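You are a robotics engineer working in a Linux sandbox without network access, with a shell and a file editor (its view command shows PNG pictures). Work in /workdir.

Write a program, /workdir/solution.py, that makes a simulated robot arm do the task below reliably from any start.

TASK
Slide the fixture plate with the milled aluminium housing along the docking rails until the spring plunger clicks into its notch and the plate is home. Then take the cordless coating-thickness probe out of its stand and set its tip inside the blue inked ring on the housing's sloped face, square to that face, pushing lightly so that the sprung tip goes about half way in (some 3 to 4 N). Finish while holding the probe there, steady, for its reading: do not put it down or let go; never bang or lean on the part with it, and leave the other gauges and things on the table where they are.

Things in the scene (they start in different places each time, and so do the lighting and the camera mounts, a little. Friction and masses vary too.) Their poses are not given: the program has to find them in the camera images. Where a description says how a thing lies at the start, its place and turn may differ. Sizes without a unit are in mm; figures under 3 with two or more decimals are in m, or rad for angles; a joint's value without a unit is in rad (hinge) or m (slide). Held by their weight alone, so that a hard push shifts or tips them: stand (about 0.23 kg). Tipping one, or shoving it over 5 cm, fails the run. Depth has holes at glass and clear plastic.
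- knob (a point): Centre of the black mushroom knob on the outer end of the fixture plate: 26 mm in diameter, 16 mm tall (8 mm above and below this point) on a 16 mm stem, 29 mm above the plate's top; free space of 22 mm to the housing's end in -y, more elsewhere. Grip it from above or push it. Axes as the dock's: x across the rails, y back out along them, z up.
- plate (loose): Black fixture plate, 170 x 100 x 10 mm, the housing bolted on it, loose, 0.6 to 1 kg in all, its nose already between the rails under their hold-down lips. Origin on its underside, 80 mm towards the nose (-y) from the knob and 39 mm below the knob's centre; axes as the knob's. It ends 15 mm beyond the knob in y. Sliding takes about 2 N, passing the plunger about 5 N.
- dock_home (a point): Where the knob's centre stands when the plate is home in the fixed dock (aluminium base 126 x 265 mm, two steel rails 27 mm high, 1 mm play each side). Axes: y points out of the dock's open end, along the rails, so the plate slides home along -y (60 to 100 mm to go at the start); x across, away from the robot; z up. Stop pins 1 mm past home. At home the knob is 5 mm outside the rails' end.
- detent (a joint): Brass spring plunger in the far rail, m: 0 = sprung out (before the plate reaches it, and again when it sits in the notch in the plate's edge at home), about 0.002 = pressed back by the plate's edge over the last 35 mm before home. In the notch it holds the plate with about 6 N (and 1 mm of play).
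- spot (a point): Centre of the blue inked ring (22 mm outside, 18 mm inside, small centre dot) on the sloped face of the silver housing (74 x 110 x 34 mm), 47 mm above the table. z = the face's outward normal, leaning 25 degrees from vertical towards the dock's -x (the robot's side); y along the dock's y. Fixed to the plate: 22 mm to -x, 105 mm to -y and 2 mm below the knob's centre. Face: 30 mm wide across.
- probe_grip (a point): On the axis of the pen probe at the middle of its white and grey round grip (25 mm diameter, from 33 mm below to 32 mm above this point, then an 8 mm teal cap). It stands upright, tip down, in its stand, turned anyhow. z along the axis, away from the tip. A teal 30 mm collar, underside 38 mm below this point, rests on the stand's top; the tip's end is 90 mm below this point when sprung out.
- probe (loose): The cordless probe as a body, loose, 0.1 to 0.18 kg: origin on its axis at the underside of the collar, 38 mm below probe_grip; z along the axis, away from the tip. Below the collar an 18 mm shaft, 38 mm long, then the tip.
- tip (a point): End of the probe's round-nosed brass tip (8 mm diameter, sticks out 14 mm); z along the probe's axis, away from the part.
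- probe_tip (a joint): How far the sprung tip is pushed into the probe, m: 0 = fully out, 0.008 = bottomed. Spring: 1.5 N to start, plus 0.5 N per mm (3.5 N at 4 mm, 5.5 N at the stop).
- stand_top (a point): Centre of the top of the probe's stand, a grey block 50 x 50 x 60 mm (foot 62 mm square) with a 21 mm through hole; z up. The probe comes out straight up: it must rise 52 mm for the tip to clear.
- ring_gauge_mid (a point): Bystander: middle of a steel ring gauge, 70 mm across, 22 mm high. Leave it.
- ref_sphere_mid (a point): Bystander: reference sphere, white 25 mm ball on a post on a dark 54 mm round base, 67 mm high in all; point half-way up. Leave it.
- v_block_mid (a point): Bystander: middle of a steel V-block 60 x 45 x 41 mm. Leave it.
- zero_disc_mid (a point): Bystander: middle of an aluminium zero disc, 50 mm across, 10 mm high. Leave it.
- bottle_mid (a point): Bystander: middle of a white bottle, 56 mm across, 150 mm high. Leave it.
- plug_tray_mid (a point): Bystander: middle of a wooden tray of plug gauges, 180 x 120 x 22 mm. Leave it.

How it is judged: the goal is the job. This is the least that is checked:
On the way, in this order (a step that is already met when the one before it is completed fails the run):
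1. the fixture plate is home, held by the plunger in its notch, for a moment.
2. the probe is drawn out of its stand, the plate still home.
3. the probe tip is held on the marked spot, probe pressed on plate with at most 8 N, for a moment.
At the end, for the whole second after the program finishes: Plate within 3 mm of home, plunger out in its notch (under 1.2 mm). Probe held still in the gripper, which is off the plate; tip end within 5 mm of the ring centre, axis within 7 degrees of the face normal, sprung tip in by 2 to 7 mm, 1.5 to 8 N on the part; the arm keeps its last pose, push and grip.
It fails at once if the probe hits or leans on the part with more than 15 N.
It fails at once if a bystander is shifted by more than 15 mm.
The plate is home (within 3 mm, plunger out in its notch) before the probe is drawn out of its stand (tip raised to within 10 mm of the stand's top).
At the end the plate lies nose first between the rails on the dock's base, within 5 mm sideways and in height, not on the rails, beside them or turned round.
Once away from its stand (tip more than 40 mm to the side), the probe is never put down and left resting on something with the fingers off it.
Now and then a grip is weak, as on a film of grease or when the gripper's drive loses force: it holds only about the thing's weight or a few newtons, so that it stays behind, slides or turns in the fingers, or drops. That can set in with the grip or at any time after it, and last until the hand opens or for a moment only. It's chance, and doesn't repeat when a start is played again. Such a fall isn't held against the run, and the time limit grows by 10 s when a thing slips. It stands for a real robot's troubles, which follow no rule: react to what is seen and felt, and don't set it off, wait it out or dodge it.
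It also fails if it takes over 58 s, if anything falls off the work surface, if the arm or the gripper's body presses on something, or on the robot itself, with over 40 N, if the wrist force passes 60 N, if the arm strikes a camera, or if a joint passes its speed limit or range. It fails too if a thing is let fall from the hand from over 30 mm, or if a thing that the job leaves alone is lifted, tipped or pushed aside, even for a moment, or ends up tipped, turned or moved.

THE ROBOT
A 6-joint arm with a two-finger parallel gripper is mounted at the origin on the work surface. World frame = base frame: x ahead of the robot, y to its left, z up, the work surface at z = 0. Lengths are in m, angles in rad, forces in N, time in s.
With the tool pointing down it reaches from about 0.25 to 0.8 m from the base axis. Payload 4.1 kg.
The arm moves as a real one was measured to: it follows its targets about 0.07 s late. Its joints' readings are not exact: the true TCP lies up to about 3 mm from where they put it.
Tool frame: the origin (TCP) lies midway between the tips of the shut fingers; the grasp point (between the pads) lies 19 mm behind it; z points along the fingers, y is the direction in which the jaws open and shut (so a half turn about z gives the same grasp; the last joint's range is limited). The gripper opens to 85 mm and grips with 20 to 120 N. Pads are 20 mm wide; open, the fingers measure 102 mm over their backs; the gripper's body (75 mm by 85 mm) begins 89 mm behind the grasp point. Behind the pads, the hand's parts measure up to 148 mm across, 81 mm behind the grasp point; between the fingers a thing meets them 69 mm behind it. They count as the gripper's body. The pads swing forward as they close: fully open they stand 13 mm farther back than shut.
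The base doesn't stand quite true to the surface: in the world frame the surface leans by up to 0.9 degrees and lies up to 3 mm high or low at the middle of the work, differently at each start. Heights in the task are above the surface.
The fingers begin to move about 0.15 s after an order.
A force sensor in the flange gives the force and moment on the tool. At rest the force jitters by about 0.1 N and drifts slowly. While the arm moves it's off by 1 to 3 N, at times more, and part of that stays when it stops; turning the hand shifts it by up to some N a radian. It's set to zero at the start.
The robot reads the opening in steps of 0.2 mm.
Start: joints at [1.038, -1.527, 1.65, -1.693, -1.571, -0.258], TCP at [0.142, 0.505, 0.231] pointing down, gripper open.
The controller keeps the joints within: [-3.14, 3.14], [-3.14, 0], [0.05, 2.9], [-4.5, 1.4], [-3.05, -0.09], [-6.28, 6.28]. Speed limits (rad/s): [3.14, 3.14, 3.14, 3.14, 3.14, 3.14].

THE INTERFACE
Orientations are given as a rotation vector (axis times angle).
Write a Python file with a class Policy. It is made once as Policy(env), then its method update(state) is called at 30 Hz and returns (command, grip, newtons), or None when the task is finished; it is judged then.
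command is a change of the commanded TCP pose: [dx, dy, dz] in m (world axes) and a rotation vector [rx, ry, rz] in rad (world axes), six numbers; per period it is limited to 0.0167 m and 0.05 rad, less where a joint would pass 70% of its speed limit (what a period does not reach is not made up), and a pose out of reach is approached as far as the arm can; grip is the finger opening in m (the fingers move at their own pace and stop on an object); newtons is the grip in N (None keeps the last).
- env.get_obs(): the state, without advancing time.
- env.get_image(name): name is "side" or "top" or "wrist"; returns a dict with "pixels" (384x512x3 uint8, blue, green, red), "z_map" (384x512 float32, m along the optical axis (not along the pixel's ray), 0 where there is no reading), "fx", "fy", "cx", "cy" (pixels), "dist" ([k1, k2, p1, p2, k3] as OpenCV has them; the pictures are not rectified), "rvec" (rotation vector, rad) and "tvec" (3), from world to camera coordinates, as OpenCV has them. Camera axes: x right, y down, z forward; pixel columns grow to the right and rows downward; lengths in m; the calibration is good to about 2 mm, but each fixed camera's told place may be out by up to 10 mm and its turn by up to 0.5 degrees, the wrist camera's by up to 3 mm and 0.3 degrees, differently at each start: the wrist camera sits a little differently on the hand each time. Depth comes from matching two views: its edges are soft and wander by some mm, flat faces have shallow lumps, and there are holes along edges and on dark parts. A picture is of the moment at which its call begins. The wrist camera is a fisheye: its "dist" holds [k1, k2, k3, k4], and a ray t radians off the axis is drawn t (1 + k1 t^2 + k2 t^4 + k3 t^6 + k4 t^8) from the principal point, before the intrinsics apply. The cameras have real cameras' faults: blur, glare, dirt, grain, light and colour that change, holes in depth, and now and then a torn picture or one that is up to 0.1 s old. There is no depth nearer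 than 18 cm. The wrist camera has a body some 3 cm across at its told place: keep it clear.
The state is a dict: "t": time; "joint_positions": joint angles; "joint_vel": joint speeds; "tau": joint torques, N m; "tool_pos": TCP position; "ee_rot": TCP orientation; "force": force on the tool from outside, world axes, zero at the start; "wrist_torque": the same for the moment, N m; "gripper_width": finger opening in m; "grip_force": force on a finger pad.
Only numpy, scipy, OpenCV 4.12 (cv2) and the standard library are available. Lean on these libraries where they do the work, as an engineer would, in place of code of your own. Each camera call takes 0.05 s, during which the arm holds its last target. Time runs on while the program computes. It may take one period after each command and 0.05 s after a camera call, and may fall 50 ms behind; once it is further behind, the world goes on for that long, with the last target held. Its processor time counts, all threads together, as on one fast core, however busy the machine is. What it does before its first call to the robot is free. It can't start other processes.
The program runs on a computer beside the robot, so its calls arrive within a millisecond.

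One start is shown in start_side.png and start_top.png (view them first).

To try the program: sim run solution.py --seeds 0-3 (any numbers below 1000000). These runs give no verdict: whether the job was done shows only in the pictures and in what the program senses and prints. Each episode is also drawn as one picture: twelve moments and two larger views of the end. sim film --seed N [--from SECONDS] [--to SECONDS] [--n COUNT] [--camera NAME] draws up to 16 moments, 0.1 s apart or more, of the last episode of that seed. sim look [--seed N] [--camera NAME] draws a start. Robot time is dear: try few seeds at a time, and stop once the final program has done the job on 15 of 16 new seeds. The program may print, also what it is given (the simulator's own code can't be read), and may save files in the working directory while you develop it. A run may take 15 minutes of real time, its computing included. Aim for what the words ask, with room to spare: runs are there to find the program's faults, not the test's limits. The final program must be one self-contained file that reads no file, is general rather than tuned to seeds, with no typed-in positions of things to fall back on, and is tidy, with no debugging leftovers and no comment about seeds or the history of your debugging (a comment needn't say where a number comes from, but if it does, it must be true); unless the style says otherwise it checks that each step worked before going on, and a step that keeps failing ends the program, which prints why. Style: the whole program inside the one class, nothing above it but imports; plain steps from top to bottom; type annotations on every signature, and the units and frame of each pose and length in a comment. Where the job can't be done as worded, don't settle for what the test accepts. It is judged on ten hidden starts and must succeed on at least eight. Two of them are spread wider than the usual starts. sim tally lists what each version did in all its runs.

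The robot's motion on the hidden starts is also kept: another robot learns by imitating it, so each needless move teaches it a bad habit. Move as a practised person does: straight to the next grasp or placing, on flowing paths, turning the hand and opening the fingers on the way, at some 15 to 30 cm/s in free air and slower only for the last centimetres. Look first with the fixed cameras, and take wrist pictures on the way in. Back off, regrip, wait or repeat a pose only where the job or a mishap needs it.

View /workdir/start_side.png

View /workdir/start_top.png

```bash
cd /workdir; ls -la; sim --help; sim run --help; sim look --help; sim film --help; python3 -c "import cv2,scipy,numpy;print(cv2.__version__,scipy.__version__,numpy.__version__)"; nproc
```

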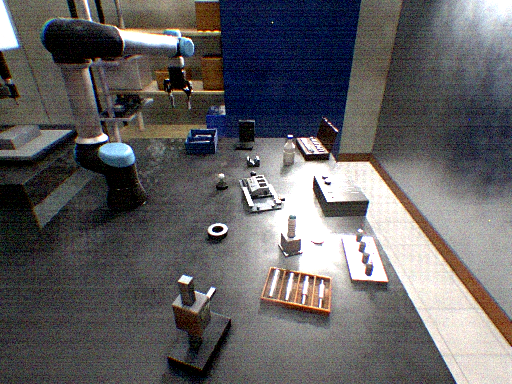

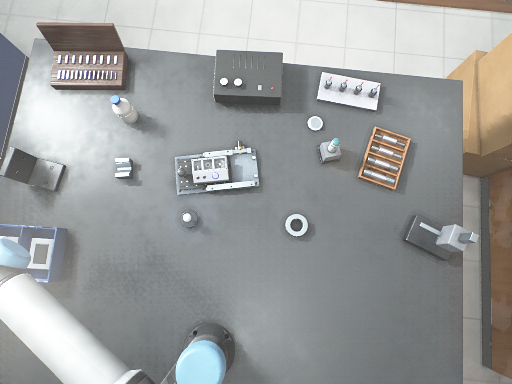

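```text
total 712
drwxr-xr-x  3 agent agent   4096 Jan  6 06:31 .
drwxr-xr-x 23 root  root    4096 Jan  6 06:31 ..
drwxr-xr-x  2 agent agent   4096 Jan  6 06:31 pics
-rw-r--r--  1 agent agent 429382 Jan  1  1970 start_side.png
-rw-r--r--  1 agent agent 283418 Jan  1  1970 start_top.png
usage: sim [-h] {run,look,film,tally} ...

positional arguments:
  {run,look,film,tally}

options:
  -h, --help            show this help message and exit
usage: sim run [-h] [--seeds SEEDS] [--film] program

positional arguments:
  program

options:
  -h, --help     show this help message and exit
  --seeds SEEDS
  --film
usage: sim look [-h] [--seed SEED] [--camera CAMERA]

options:
  -h, --help       show this help message and exit
  --seed SEED
  --camera CAMERA
usage: sim film [-h] [--seed SEED] [--from START] [--to STOP] [--n N]
                [--camera CAMERA]

options:
  -h, --help       show this help message and exit
  --seed SEED
  --from START
  --to STOP
  --n N
  --camera CAMERA
4.12.0 1.16.1 2.3.5
4
```

```bash
cd /workdir; mkdir -p data; cat > cap.py <<'E'
import numpy as np, pickle, time, os
class Policy:
    def __init__(self, env):
        self.env=env
    def update(self, s):
        d={'s':s}
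        for n in ['top','side','wrist']:
            d[n]=self.env.get_image(n)
        d['top2']=self.env.get_image('top')
        k=len(os.listdir('data'))
        pickle.dump(d,open(f'data/c{k}.pkl','wb'))
        print(k,s)
        for n in ['top','side','wrist']:
            print(n,{a:b for a,b in d[n].items() if a not in('pixels','z_map')})
        return None
E
sim run cap.py --seeds 0-5; ls data pics
```

```text
seed 0: ran (1.5 s)
  peaks (forces smoothed over 0.04 s; joint_speed as a share of its limit): {'wrist_N': 0.02, 'joint_speed': 0.0}
  printed:
    3 {'t': 0.0, 'joint_positions': array([ 1.037892, -1.527096,  1.649604, -1.6932  , -1.5708  , -0.258108]), 'joint_vel': array([ 0.00150771, -0.00078229, -0.00304502, -0.00102008, -0.00208782,
           -0.00021261]), 'tau': array([ 2.45589438e-02, -2.51240302e+01, -2.29085586e+01, -2.53463675e+00,
           -1.27659033e-02,  1.53986568e-02]), 'tool_pos': array([0.14245996, 0.50528722, 0.23115472]), 'ee_rot': array([ 2.50473418e+00,  1.89621744e+00, -1.49382157e-04]), 'force': array([0., 0., 0.]), 'wrist_torque': array([-2.77024004e-05, -3.89781624e-04,  2.35782958e-04]), 'grip_force': 0.0, 'gripper_width': 0.08541}
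    top {'fx': 391.672, 'fy': 391.672, 'cx': 253.02800000000002, 'cy': 173.652, 'dist': array([0., 0., 0., 0., 0.]), 'rvec': array([ 2.07446637, -2.13403183,  0.21867738]), 'tvec': array([-0.08999038,  0.53918271,  1.16303243])}
    side {'fx': 305.84000000000003, 'fy': 305.84000000000003, 'cx': 257.65999999999997, 'cy': 196.94, 'dist': array([0., 0., 0., 0., 0.]), 'rvec': array([ 2.0812332 ,  0.01947458, -0.00408523]), 'tvec': array([-0.52676113,  0.02143018,  1.27803651])}
    wrist {'fx': 239.0496, 'fy': 239.17759999999998, 'cx': 256.5432, 'cy': 208.6424, 'dist': array([-0.02595,  0.00918, -0.00904,  0.00215]), 'rvec': array([-2.83695163,  0.39324967,  0.05484423]), 'tvec': array([-0.01273195,  0.46919231,  0.57069351])}
seed 1: ran (1.5 s)
  peaks (forces smoothed over 0.04 s; joint_speed as a share of its limit): {'wrist_N': 0.01, 'joint_speed': 0.0}
  printed:
    2 {'t': 0.0, 'joint_positions': array([ 1.037904, -1.527096,  1.649604, -1.6932  , -1.5708  , -0.258096]), 'joint_vel': array([-0.00064465,  0.00065162, -0.00235439, -0.0002685 ,  0.00413775,
            0.00239347]), 'tau': array([-3.40576609e-01, -2.45989387e+01, -2.29489260e+01, -2.55275825e+00,
            2.02724148e-02,  3.60689980e-02]), 'tool_pos': array([0.14245389, 0.50528893, 0.23115472]), 'ee_rot': array([ 2.50473418e+00,  1.89621744e+00, -1.49381345e-04]), 'force': array([0., 0., 0.]), 'wrist_torque': array([0.00451779, 0.00301169, 0.00170235]), 'grip_force': 0.0, 'gripper_width': 0.08541}
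    top {'fx': 391.672, 'fy': 391.672, 'cx': 253.02800000000002, 'cy': 173.652, 'dist': array([0., 0., 0., 0., 0.]), 'rvec': array([ 2.06480676, -2.14889059,  0.21552527]), 'tvec': array([-0.06310963,  0.53133797,  1.18441485])}
    side {'fx': 305.84000000000003, 'fy': 305.84000000000003, 'cx': 257.65999999999997, 'cy': 196.94, 'dist': array([0., 0., 0., 0., 0.]), 'rvec': array([ 2.10653289, -0.02675347, -0.03824529]), 'tvec': array([-0.52626946,  0.04231538,  1.27489468])}
    wrist {'fx': 239.0496, 'fy': 239.17759999999998, 'cx': 256.5432, 'cy': 208.6424, 'dist': array([-0.02595,  0.00918, -0.00904,  0.00215]), 'rvec': array([-2.83695159,  0.39324966,  0.05484454]), 'tvec': array([-0.01272996,  0.46919232,  0.57069407])}
seed 2: ran (1.5 s)
  peaks (forces smoothed over 0.04 s; joint_speed as a share of its limit): {'wrist_N': 0.03, 'joint_speed': 0.0}
  printed:
    0 {'t': 0.0, 'joint_positions': array([ 1.037904, -1.527096,  1.649604, -1.6932  , -1.5708  , -0.258096]), 'joint_vel': array([-0.00108482, -0.00129692,  0.00160392,  0.00111136,  0.00196623,
           -0.00234359]), 'tau': array([ 1.14273384e-01, -2.53411869e+01, -2.28955032e+01, -2.52991229e+00,
           -6.90365387e-03, -2.78233064e-02]), 'tool_pos': array([0.14245389, 0.50528893, 0.23115472]), 'ee_rot': array([ 2.50473418e+00,  1.89621744e+00, -1.49381345e-04]), 'force': array([0., 0., 0.]), 'wrist_torque': array([-6.93532124e-05,  6.56336280e-04,  4.94938891e-04]), 'grip_force': 0.0, 'gripper_width': 0.08541}
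    top {'fx': 391.672, 'fy': 391.672, 'cx': 253.02800000000002, 'cy': 173.652, 'dist': array([0., 0., 0., 0., 0.]), 'rvec': array([ 1.99768357, -2.20509926,  0.23804767]), 'tvec': array([-0.04890959,  0.54757527,  1.18266   ])}
    side {'fx': 305.84000000000003, 'fy': 305.84000000000003, 'cx': 257.65999999999997, 'cy': 196.94, 'dist': array([0., 0., 0., 0., 0.]), 'rvec': array([2.11854526, 0.01520751, 0.01533523]), 'tvec': array([-0.54211991,  0.00850529,  1.27055952])}
    wrist {'fx': 239.0496, 'fy': 239.17759999999998, 'cx': 256.5432, 'cy': 208.6424, 'dist': array([-0.02595,  0.00918, -0.00904,  0.00215]), 'rvec': array([-2.83695146,  0.39325004,  0.05484412]), 'tvec': array([-0.01272608,  0.46919114,  0.57069343])}
seed 3: ran (1.5 s)
  peaks (forces smoothed over 0.04 s; joint_speed as a share of its limit): {'wrist_N': 0.02, 'joint_speed': 0.0}
  printed:
    1 {'t': 0.0, 'joint_positions': array([ 1.037904, -1.527096,  1.649604, -1.6932  , -1.5708  , -0.258096]), 'joint_vel': array([-1.55882456e-03,  1.57617767e-03,  8.73257089e-05,  2.07890982e-03,
           -5.79299422e-04, -1.60292914e-03]), 'tau': array([ 4.39165096e-01, -2.54377763e+01, -2.28993529e+01, -2.48487757e+00,
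            3.43123345e-02, -5.59739454e-03]), 'tool_pos': array([0.14245389, 0.50528893, 0.23115472]), 'ee_rot': array([ 2.50473418e+00,  1.89621744e+00, -1.49381345e-04]), 'force': array([0., 0., 0.]), 'wrist_torque': array([-0.00355661,  0.00055706,  0.00271129]), 'grip_force': 0.0, 'gripper_width': 0.08541}
    top {'fx': 391.672, 'fy': 391.672, 'cx': 253.02800000000002, 'cy': 173.652, 'dist': array([0., 0., 0., 0., 0.]), 'rvec': array([ 2.13312345, -2.08563814,  0.20635777]), 'tvec': array([-0.09256962,  0.51201646,  1.19072962])}
    side {'fx': 305.84000000000003, 'fy': 305.84000000000003, 'cx': 257.65999999999997, 'cy': 196.94, 'dist': array([0., 0., 0., 0., 0.]), 'rvec': array([2.09646171, 0.02238761, 0.02149313]), 'tvec': array([-0.51833783,  0.01230073,  1.24384218])}
    wrist {'fx': 239.0496, 'fy': 239.17759999999998, 'cx': 256.5432, 'cy': 208.6424, 'dist': array([-0.02595,  0.00918, -0.00904,  0.00215]), 'rvec': array([-2.83695152,  0.39324988,  0.05484396]), 'tvec': array([-0.01273017,  0.46919224,  0.57069402])}
seed 4: ran (1.5 s)
  peaks (forces smoothed over 0.04 s; joint_speed as a share of its limit): {'wrist_N': 0.02, 'joint_speed': 0.0}
  printed:
    4 {'t': 0.0, 'joint_positions': array([ 1.037904, -1.527096,  1.649604, -1.6932  , -1.5708  , -0.258096]), 'joint_vel': array([-0.00043978,  0.00100571, -0.00154489, -0.00109585, -0.0014452 ,
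            0.00043478]), 'tau': array([-2.51079867e-01, -2.46749590e+01, -2.29782846e+01, -2.54380260e+00,
           -4.69970416e-02, -2.12984985e-02]), 'tool_pos': array([0.14245389, 0.50528893, 0.23115472]), 'ee_rot': array([ 2.50473418e+00,  1.89621744e+00, -1.49381345e-04]), 'force': array([0., 0., 0.]), 'wrist_torque': array([ 0.00063091, -0.00118002,  0.00552191]), 'grip_force': 0.0, 'gripper_width': 0.08541}
    top {'fx': 391.672, 'fy': 391.672, 'cx': 253.02800000000002, 'cy': 173.652, 'dist': array([0., 0., 0., 0., 0.]), 'rvec': array([ 2.18950537, -2.01981221,  0.22365633]), 'tvec': array([-0.12641793,  0.52289403,  1.18752387])}
    side {'fx': 305.84000000000003, 'fy': 305.84000000000003, 'cx': 257.65999999999997, 'cy': 196.94, 'dist': array([0., 0., 0., 0., 0.]), 'rvec': array([ 2.10263347,  0.05333898, -0.0439985 ]), 'tvec': array([-0.49197466,  0.02048832,  1.3274964 ])}
    wrist {'fx': 239.0496, 'fy': 239.17759999999998, 'cx': 256.5432, 'cy': 208.6424, 'dist': array([-0.02595,  0.00918, -0.00904,  0.00215]), 'rvec': array([-2.83695161,  0.39324995,  0.05484399]), 'tvec': array([-0.01273071,  0.46919261,  0.57069428])}
seed 5: ran (1.5 s)
  peaks (forces smoothed over 0.04 s; joint_speed as a share of its limit): {'wrist_N': 0.02, 'joint_speed': 0.0}
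  printed:
    5 {'t': 0.0, 'joint_positions': array([ 1.037904, -1.527096,  1.649604, -1.6932  , -1.5708  , -0.258108]), 'joint_vel': array([ 0.00103064,  0.00346743, -0.00100974, -0.00307897,  0.00164684,
           -0.0007106 ]), 'tau': array([ 2.79092363e-02, -2.54674361e+01, -2.29401037e+01, -2.49570734e+00,
           -5.82473876e-02,  1.79861310e-02]), 'tool_pos': array([0.14245389, 0.50528893, 0.23115472]), 'ee_rot': array([ 2.50472280e+00,  1.89623247e+00, -1.49381751e-04]), 'force': array([0., 0., 0.]), 'wrist_torque': array([-0.00531424, -0.00186908, -0.00045338]), 'grip_force': 0.0, 'gripper_width': 0.08541}
    top {'fx': 391.672, 'fy': 391.672, 'cx': 253.02800000000002, 'cy': 173.652, 'dist': array([0., 0., 0., 0., 0.]), 'rvec': array([ 1.99317556, -2.21578068,  0.21956322]), 'tvec': array([-0.04642662,  0.53172604,  1.17050205])}
    side {'fx': 305.84000000000003, 'fy': 305.84000000000003, 'cx': 257.65999999999997, 'cy': 196.94, 'dist': array([0., 0., 0., 0., 0.]), 'rvec': array([ 2.07563424, -0.01906134, -0.01903088]), 'tvec': array([-0.51279541,  0.06238006,  1.27571986])}
    wrist {'fx': 239.0496, 'fy': 239.17759999999998, 'cx': 256.5432, 'cy': 208.6424, 'dist': array([-0.02595,  0.00918, -0.00904,  0.00215]), 'rvec': array([-2.83695187,  0.39324984,  0.05484469]), 'tvec': array([-0.012727  ,  0.46919136,  0.5706931 ])}
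6 run
data:
c0.pkl
c1.pkl
c2.pkl
c3.pkl
c4.pkl
c5.pkl

pics:
```

```bash
cd /workdir; cat > v.py <<'E'
import pickle,cv2,numpy as np
def cloud(im):
    h,w=im['z_map'].shape
    u,v=np.meshgrid(np.arange(w),np.arange(h))
    z=im['z_map']
    P=np.dstack([(u-im['cx'])/im['fx']*z,(v-im['cy'])/im['fy']*z,z])
    R=cv2.Rodrigues(im['rvec'])[0]
    return (P-im['tvec'])@R
if __name__=='__main__':
  D=[pickle.load(open(f'data/c{k}.pkl','rb')) for k in range(6)]
  cv2.imwrite('pics/a.png',np.vstack([np.hstack([d['top']['pixels'] for d in D[i:i+3]]) for i in (0,3)]))
  cv2.imwrite('pics/b.png',np.vstack([np.hstack([d['wrist']['pixels'] for d in D[i:i+3]]) for i in (0,3)]))
  rows=[]
  for d in D[:4]:
    im=d['top'];P=cloud(im)
    hh=cv2.applyColorMap(np.clip((P[...,2]+.02)/.15*255,0,255).astype(np.uint8),cv2.COLORMAP_TURBO);hh[im['z_map']==0]=0
    rows.append(cv2.resize(np.hstack([im['pixels'][110:240,140:400],hh[110:240,140:400]]),None,fx=3,fy=3,interpolation=cv2.INTER_CUBIC))
  cv2.imwrite('pics/c.png',np.vstack(rows))
  from scipy.spatial.transform import Rotation as Ro
  d=D[0];R=cv2.Rodrigues(d['wrist']['rvec'])[0];c=-R.T@d['wrist']['tvec'];T=Ro.from_rotvec(d['s']['ee_rot']).as_matrix()
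  print(T.T@(c-d['s']['tool_pos']));print(T.T@R.T);print(T)
  for n in('top','side'):
    R=cv2.Rodrigues(d[n]['rvec'])[0];print(-R.T@d[n]['tvec'],R[2])
E
python3 v.py
```

View /workdir/pics/a.png

View /workdir/pics/b.png

View /workdir/pics/c.png

```text
[ 0.08345574  0.0129659  -0.18790155]
[[-6.34353293e-04 -9.61191621e-01 -2.75880888e-01]
 [ 9.99999732e-01 -7.10440538e-04  1.75859844e-04]
 [-3.65031975e-04 -2.75880703e-01  9.61191815e-01]]
[[ 2.71350908e-01  9.62480484e-01 -4.98369185e-05]
 [ 9.62480480e-01 -2.71350912e-01 -9.17270630e-05]
 [-1.01808801e-04 -2.30768394e-05 -9.99999995e-01]]
[ 0.26477972 -0.08679745  1.27407747] [ 0.22134468 -0.0126953  -0.975113  ]
[ 0.53568807 -1.07764901  0.67823209] [ 0.00488035  0.8536763  -0.52078111]
```

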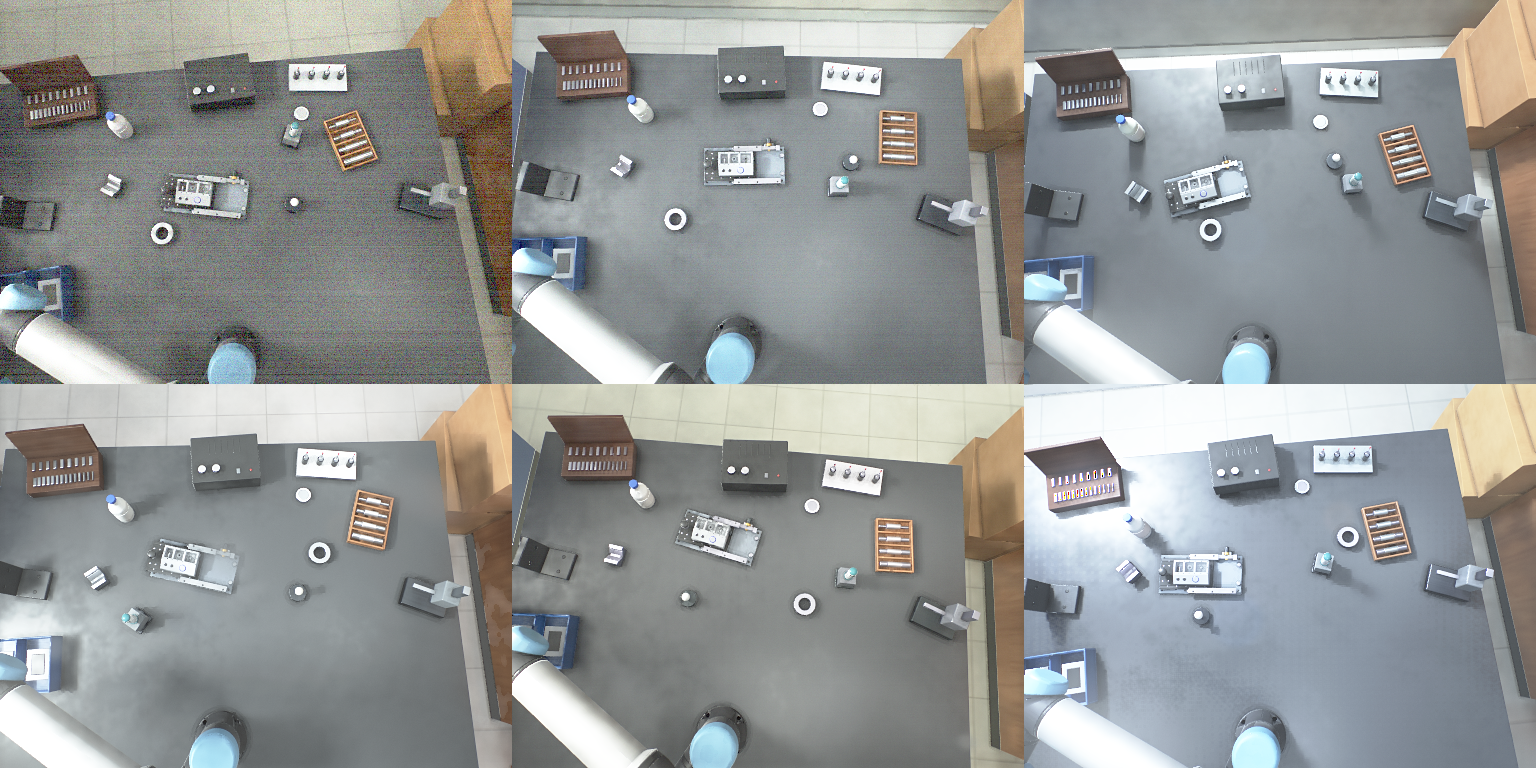

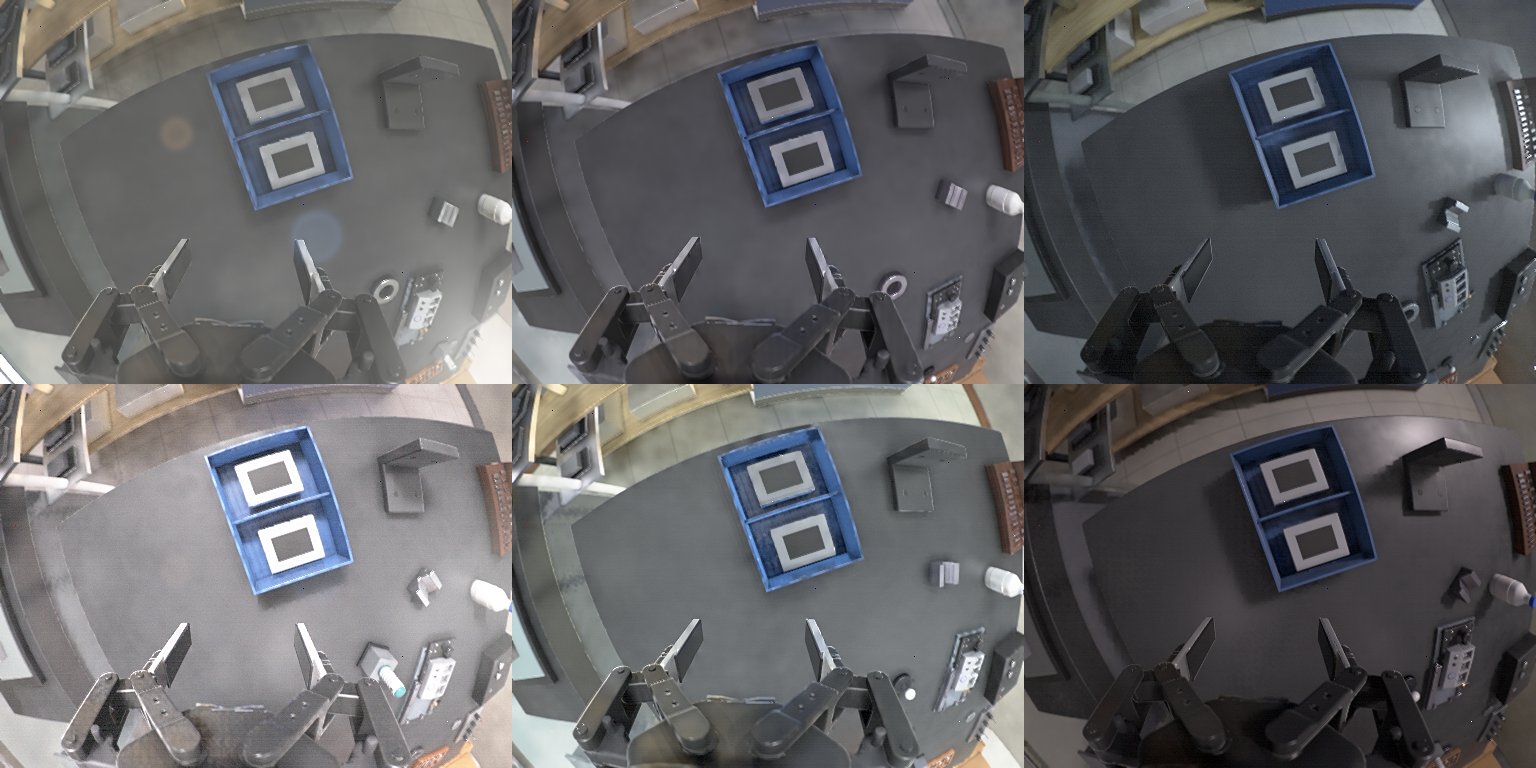

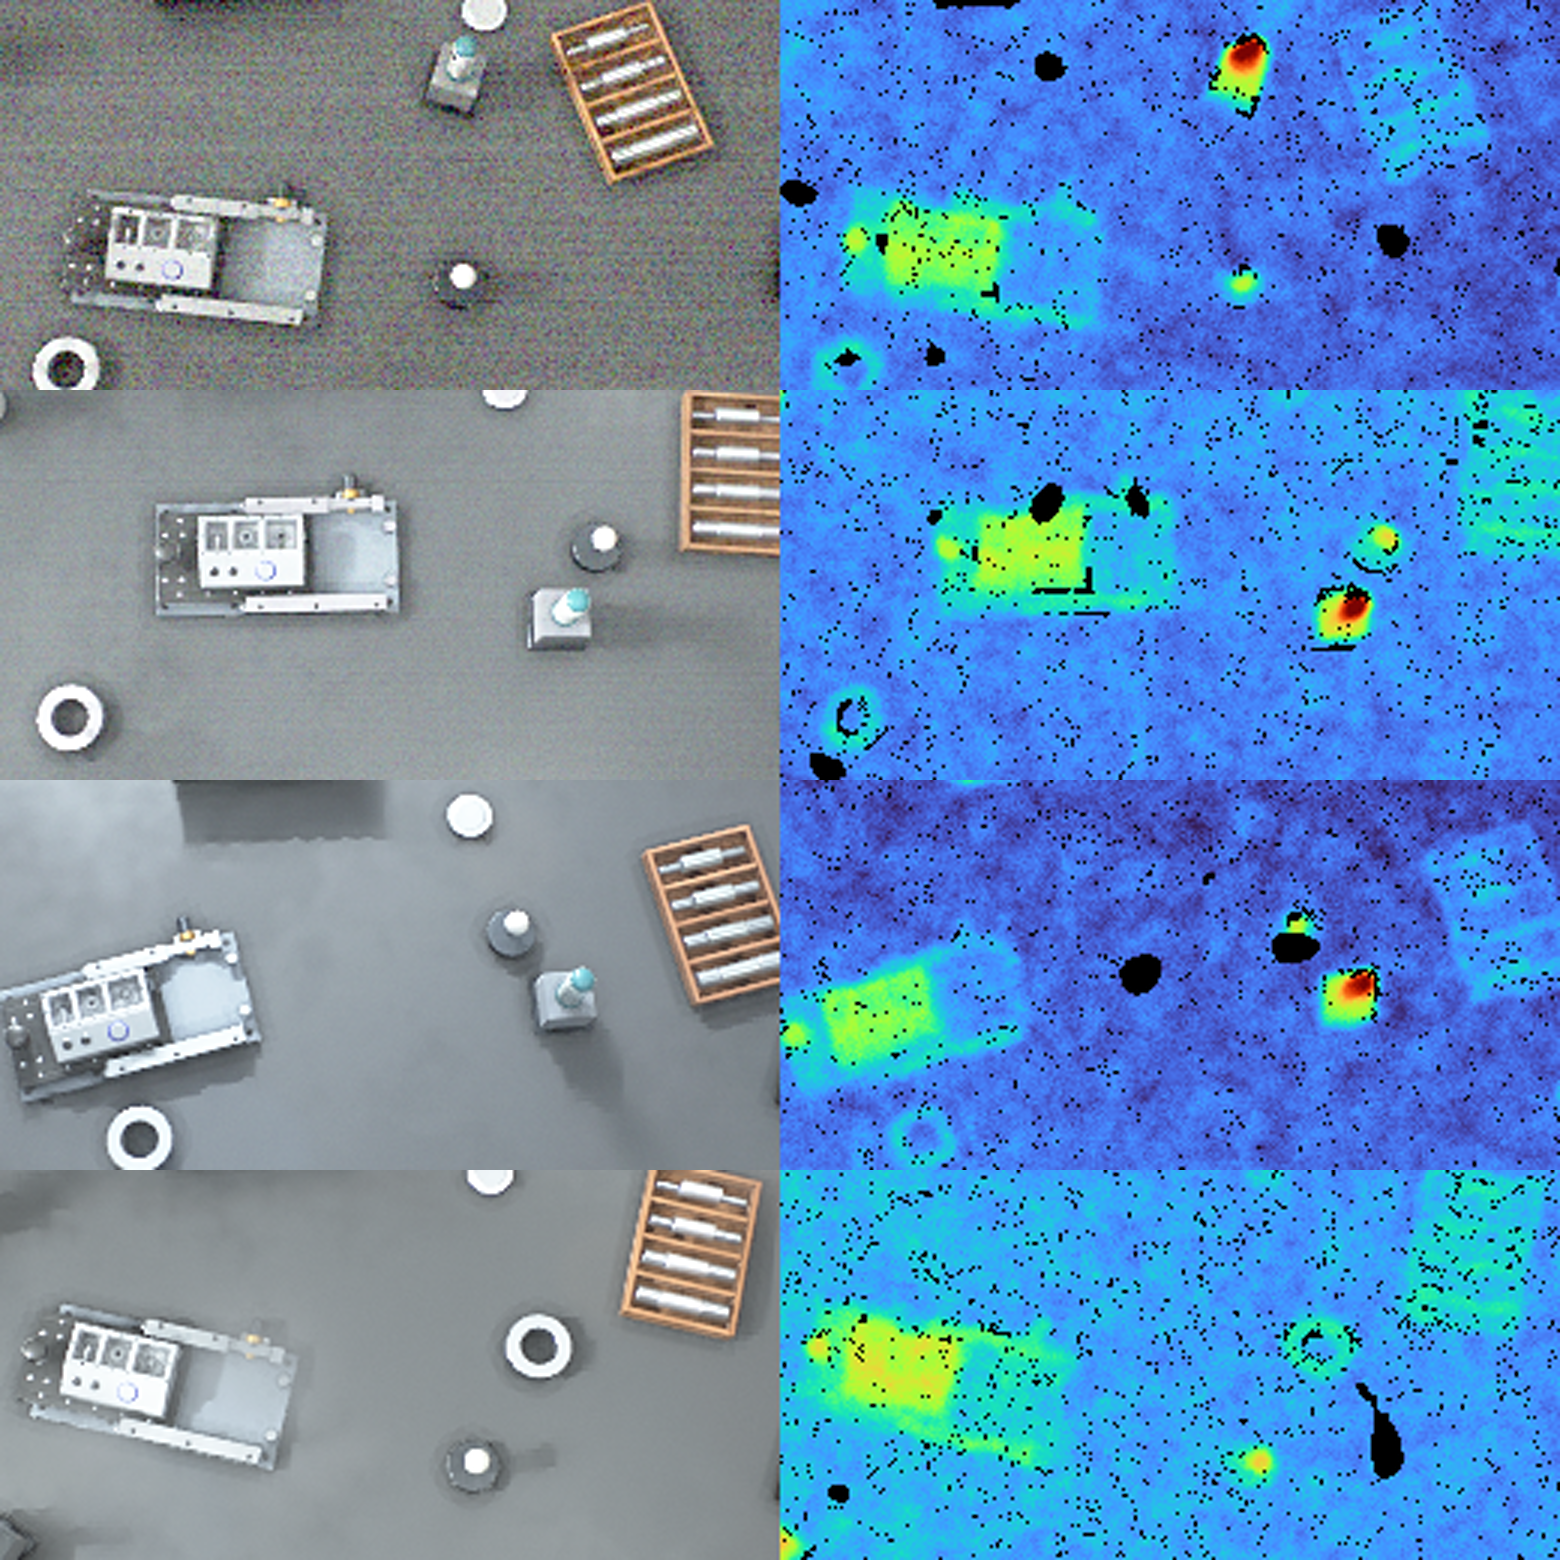

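```bash
cd /workdir; cat > t1.py <<'E'
import pickle,cv2,numpy as np,time
from v import cloud
def coarse(im):
    P=cloud(im);ok=im['z_map']>0
    m=ok&(P[...,0]>.25)&(P[...,0]<.8)&(abs(P[...,1])<.45)
    Q=P[m][::7];A=np.c_[Q[:,:2],np.ones(len(Q))];c=np.array([0,0,np.median(Q[:,2])])
    for t in(.02,.01,.006,.006):
        k=abs(Q[:,2]-A@c)<t;c=np.linalg.lstsq(A[k],Q[k,2],rcond=None)[0]
    H=P[...,2]-P[...,0]*c[0]-P[...,1]*c[1]-c[2]
    m=(ok&(H>.036)&(H<.07)&(P[...,0]>.3)&(P[...,0]<.72)&(abs(P[...,1])<.35)).astype(np.uint8)
    m=cv2.morphologyEx(cv2.morphologyEx(m,cv2.MORPH_CLOSE,np.ones((3,3))),cv2.MORPH_OPEN,np.ones((9,9)))
    n,l,st,_=cv2.connectedComponentsWithStats(m)
    i=1+np.argmax(st[1:,4]);q=P[(l==i)&ok][:,:2]
    w,v=np.linalg.eigh(np.cov(q.T));ay=v[:,1]*np.sign(v[1,1])
    px=cv2.GaussianBlur(im['pixels'],(0,0),1).astype(float)
    teal=(np.minimum(px[...,0],px[...,1])-px[...,2])*((H>.1)&(H<.16)&ok&(px[...,1]>px[...,0]*.85))
    y,x=np.unravel_index(np.argmax(cv2.GaussianBlur(teal,(0,0),2)),teal.shape)
    return c,q.mean(0),ay,P[y,x]
if __name__=='__main__':
  for k in range(6):
    d=pickle.load(open(f'data/c{k}.pkl','rb'));print(coarse(d['top']),coarse(d['top2'])[0])
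E
python3 t1.py
cat > cap2.py <<'E'
import numpy as np, pickle, time, os, cv2
from scipy.spatial.transform import Rotation as Ro
E
sed -n '/^def cloud/,/return (P/p' v.py >> cap2.py; sed -n '/^def coarse/,/return c,/p' t1.py >> cap2.py
cat >> cap2.py <<'E'
class Policy:
    def __init__(self, env):
        self.env=env;self.g=self.run();self.grip=.085;self.log=[];self.ims=[]
    def update(self,s):
        self.s=s;self.log.append(s);return next(self.g,None)
    def move(self,p,R,v=.25):
        p0,R0=self.p,self.R;rv=(R*R0.inv()).as_rotvec()
        n=int(max(np.linalg.norm(p-p0)/v,np.linalg.norm(rv)/.8,.3)*1.5*30)
        for i in range(1,n+1):
            u=i/n;u=u*u*(3-2*u);q=p0+(p-p0)*u;Q=Ro.from_rotvec(rv*u)*R0
            c=np.r_[q-self.p,(Q*self.R.inv()).as_rotvec()];self.p,self.R=q,Q
            yield c,self.grip,40
        for i in range(6): yield np.zeros(6),self.grip,40
    def snap(self,tag):
        self.ims.append((tag,self.env.get_obs(),self.env.get_image('wrist')))
    def run(self):
        self.p=self.s['tool_pos'];self.R=Ro.from_rotvec(self.s['ee_rot'])
        top=self.env.get_image('top');side=self.env.get_image('side')
        c,h,ay,pr=coarse(top)
        X=np.r_[ay,0];Z=np.array([0,0,-1.]);R=Ro.from_matrix(np.c_[X,np.cross(Z,X),Z])
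        for dy,z in((.15,.22),(.1,.17),(.1,.12),(0,.12),(-.04,.09),(-.1,.09),(-.1,.2)):
            yield from self.move(np.r_[h+ay*dy,z],R);self.snap(f'd{dy},{z}')
        for z in(.24,.17):
            yield from self.move(np.r_[pr[:2],z],R);self.snap(f'p{z}')
        k=len([f for f in os.listdir('data') if f[0]=='w'])
        pickle.dump(dict(top=top,side=side,ims=self.ims,log=self.log,h=h,ay=ay,pr=pr),open(f'data/w{int(h[0]*1e4)}.pkl','wb'))
E
sim run cap2.py --seeds 6-7; ls data pics
```

```text
(array([ 0.00832656,  0.00988914, -0.00077108]), array([0.50044603, 0.08969168]), array([0.12442973, 0.99222842]), array([ 0.6573373 , -0.24330293,  0.14141798])) [0.00601881 0.01077222 0.00039996]
(array([ 0.01364642, -0.00156703,  0.00016678]), array([0.54482925, 0.01541579]), array([-0.16943718,  0.98554099]), array([ 0.47874028, -0.31372971,  0.14051002])) [ 0.01421249 -0.00147246 -0.00053785]
(array([-0.01612393,  0.00647592,  0.00776597]), array([0.49538738, 0.17365244]), array([-0.33342331,  0.94277722]), array([ 0.49314566, -0.3211309 ,  0.12755143])) [-0.01597399  0.00640664  0.00778603]
(array([-0.0010412 ,  0.01052601,  0.01545278]), array([0.53898142, 0.12439358]), array([0.24308425, 0.97000518]), array([0.35744028, 0.25499571, 0.14572462])) [-0.00183602  0.00970933  0.01605536]
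(array([-0.01296579, -0.0028953 , -0.0014429 ]), array([0.60816854, 0.10233979]), array([0.23141617, 0.97285485]), array([ 0.49631001, -0.3456696 ,  0.12802408])) [-0.01232394 -0.00238435 -0.00181608]
(array([-0.00027573,  0.01472525,  0.00046334]), array([0.51011775, 0.16783161]), array([0.02821311, 0.99960193]), array([ 0.49259014, -0.24667929,  0.13782184])) [-0.00015234  0.01443989  0.00046673]
seed 6: ran (13.15 s)
  peaks (forces smoothed over 0.04 s; joint_speed as a share of its limit): {'wrist_N': 1.89, 'joint_speed': 0.23}
seed 7: ran (12.88 s)
  peaks (forces smoothed over 0.04 s; joint_speed as a share of its limit): {'wrist_N': 1.9, 'joint_speed': 0.23}
seed 6 drawn, picture: /workdir/pics/film_8_6.png
seed 7 drawn, picture: /workdir/pics/film_8_7.png
2 run
data:
c0.pkl
c1.pkl
c2.pkl
c3.pkl
c4.pkl
c5.pkl
w6192.pkl
w6539.pkl

pics:
a.png
b.png
c.png
film_8_6.png
film_8_7.png
```

```bash
cd /workdir; cat > t2.py <<'E'
import pickle,cv2,numpy as np,glob
for j,f in enumerate(sorted(glob.glob('data/w*'))):
    d=pickle.load(open(f,'rb'));I=[i[2]['pixels'] for i in d['ims']]
    cv2.imwrite(f'pics/w{j}.png',np.vstack([np.hstack(I[i:i+3]) for i in(0,3,6)]))
    print(np.array([s['force'] for s in d['log']])[::12].round(1).tolist())
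E
python3 t2.py
```

View /workdir/pics/w0.png

View /workdir/pics/film_8_6.png

```text
[[0.0, 0.0, 0.0], [-0.9, 0.4, 0.7], [-0.9, 0.3, -0.4], [-0.7, 0.2, 0.2], [0.5, -0.4, 0.1], [-1.2, 0.1, -0.6], [0.9, 0.7, 0.2], [-0.9, 0.4, -0.6], [-0.2, 0.6, 0.2], [-0.6, 0.1, 0.9], [-0.5, -0.0, 1.5], [-0.6, 0.6, -1.3], [-0.6, 2.1, -0.5], [0.1, -0.2, -0.0], [-0.7, 0.8, 1.4], [-0.7, 1.0, 0.4], [-1.2, -2.1, 0.1], [-0.9, -0.1, -1.0], [0.4, 1.7, 1.7], [0.0, 0.8, -0.2], [0.1, 1.5, -0.7], [0.9, 1.4, -0.6], [-0.6, 1.5, -1.7], [-0.8, 0.9, 0.4], [-0.5, 0.7, -0.4], [0.1, 1.0, 0.2], [-0.1, 0.7, 0.3], [-0.9, 0.4, -1.1]]
[[0.0, 0.0, 0.0], [-1.3, 0.1, 0.5], [-0.6, -0.0, -0.5], [0.8, 0.7, 0.1], [-2.0, 0.3, -0.2], [-1.8, 1.2, -0.2], [0.3, -1.3, 1.1], [-1.9, -0.0, -0.4], [-1.2, -0.7, -0.0], [-1.6, 0.2, -0.4], [-0.2, 0.1, -0.8], [-1.4, -0.6, 1.4], [-1.4, 0.3, -0.8], [-0.2, 1.3, 0.6], [-1.1, -1.3, -0.3], [-0.9, 1.0, 0.7], [-0.7, 0.6, -0.2], [-1.2, -1.5, 0.6], [-1.6, -0.2, -2.0], [-0.2, -0.5, 0.5], [-1.1, 1.0, -0.0], [-1.5, 0.1, 1.0], [-1.3, -0.3, 0.1], [-0.1, 1.2, -0.4], [-1.2, 0.9, 1.3], [-1.0, 1.1, -0.5], [-0.6, -0.3, 0.8], [-2.0, -0.6, 2.5], [-0.8, -0.0, 0.8]]
```

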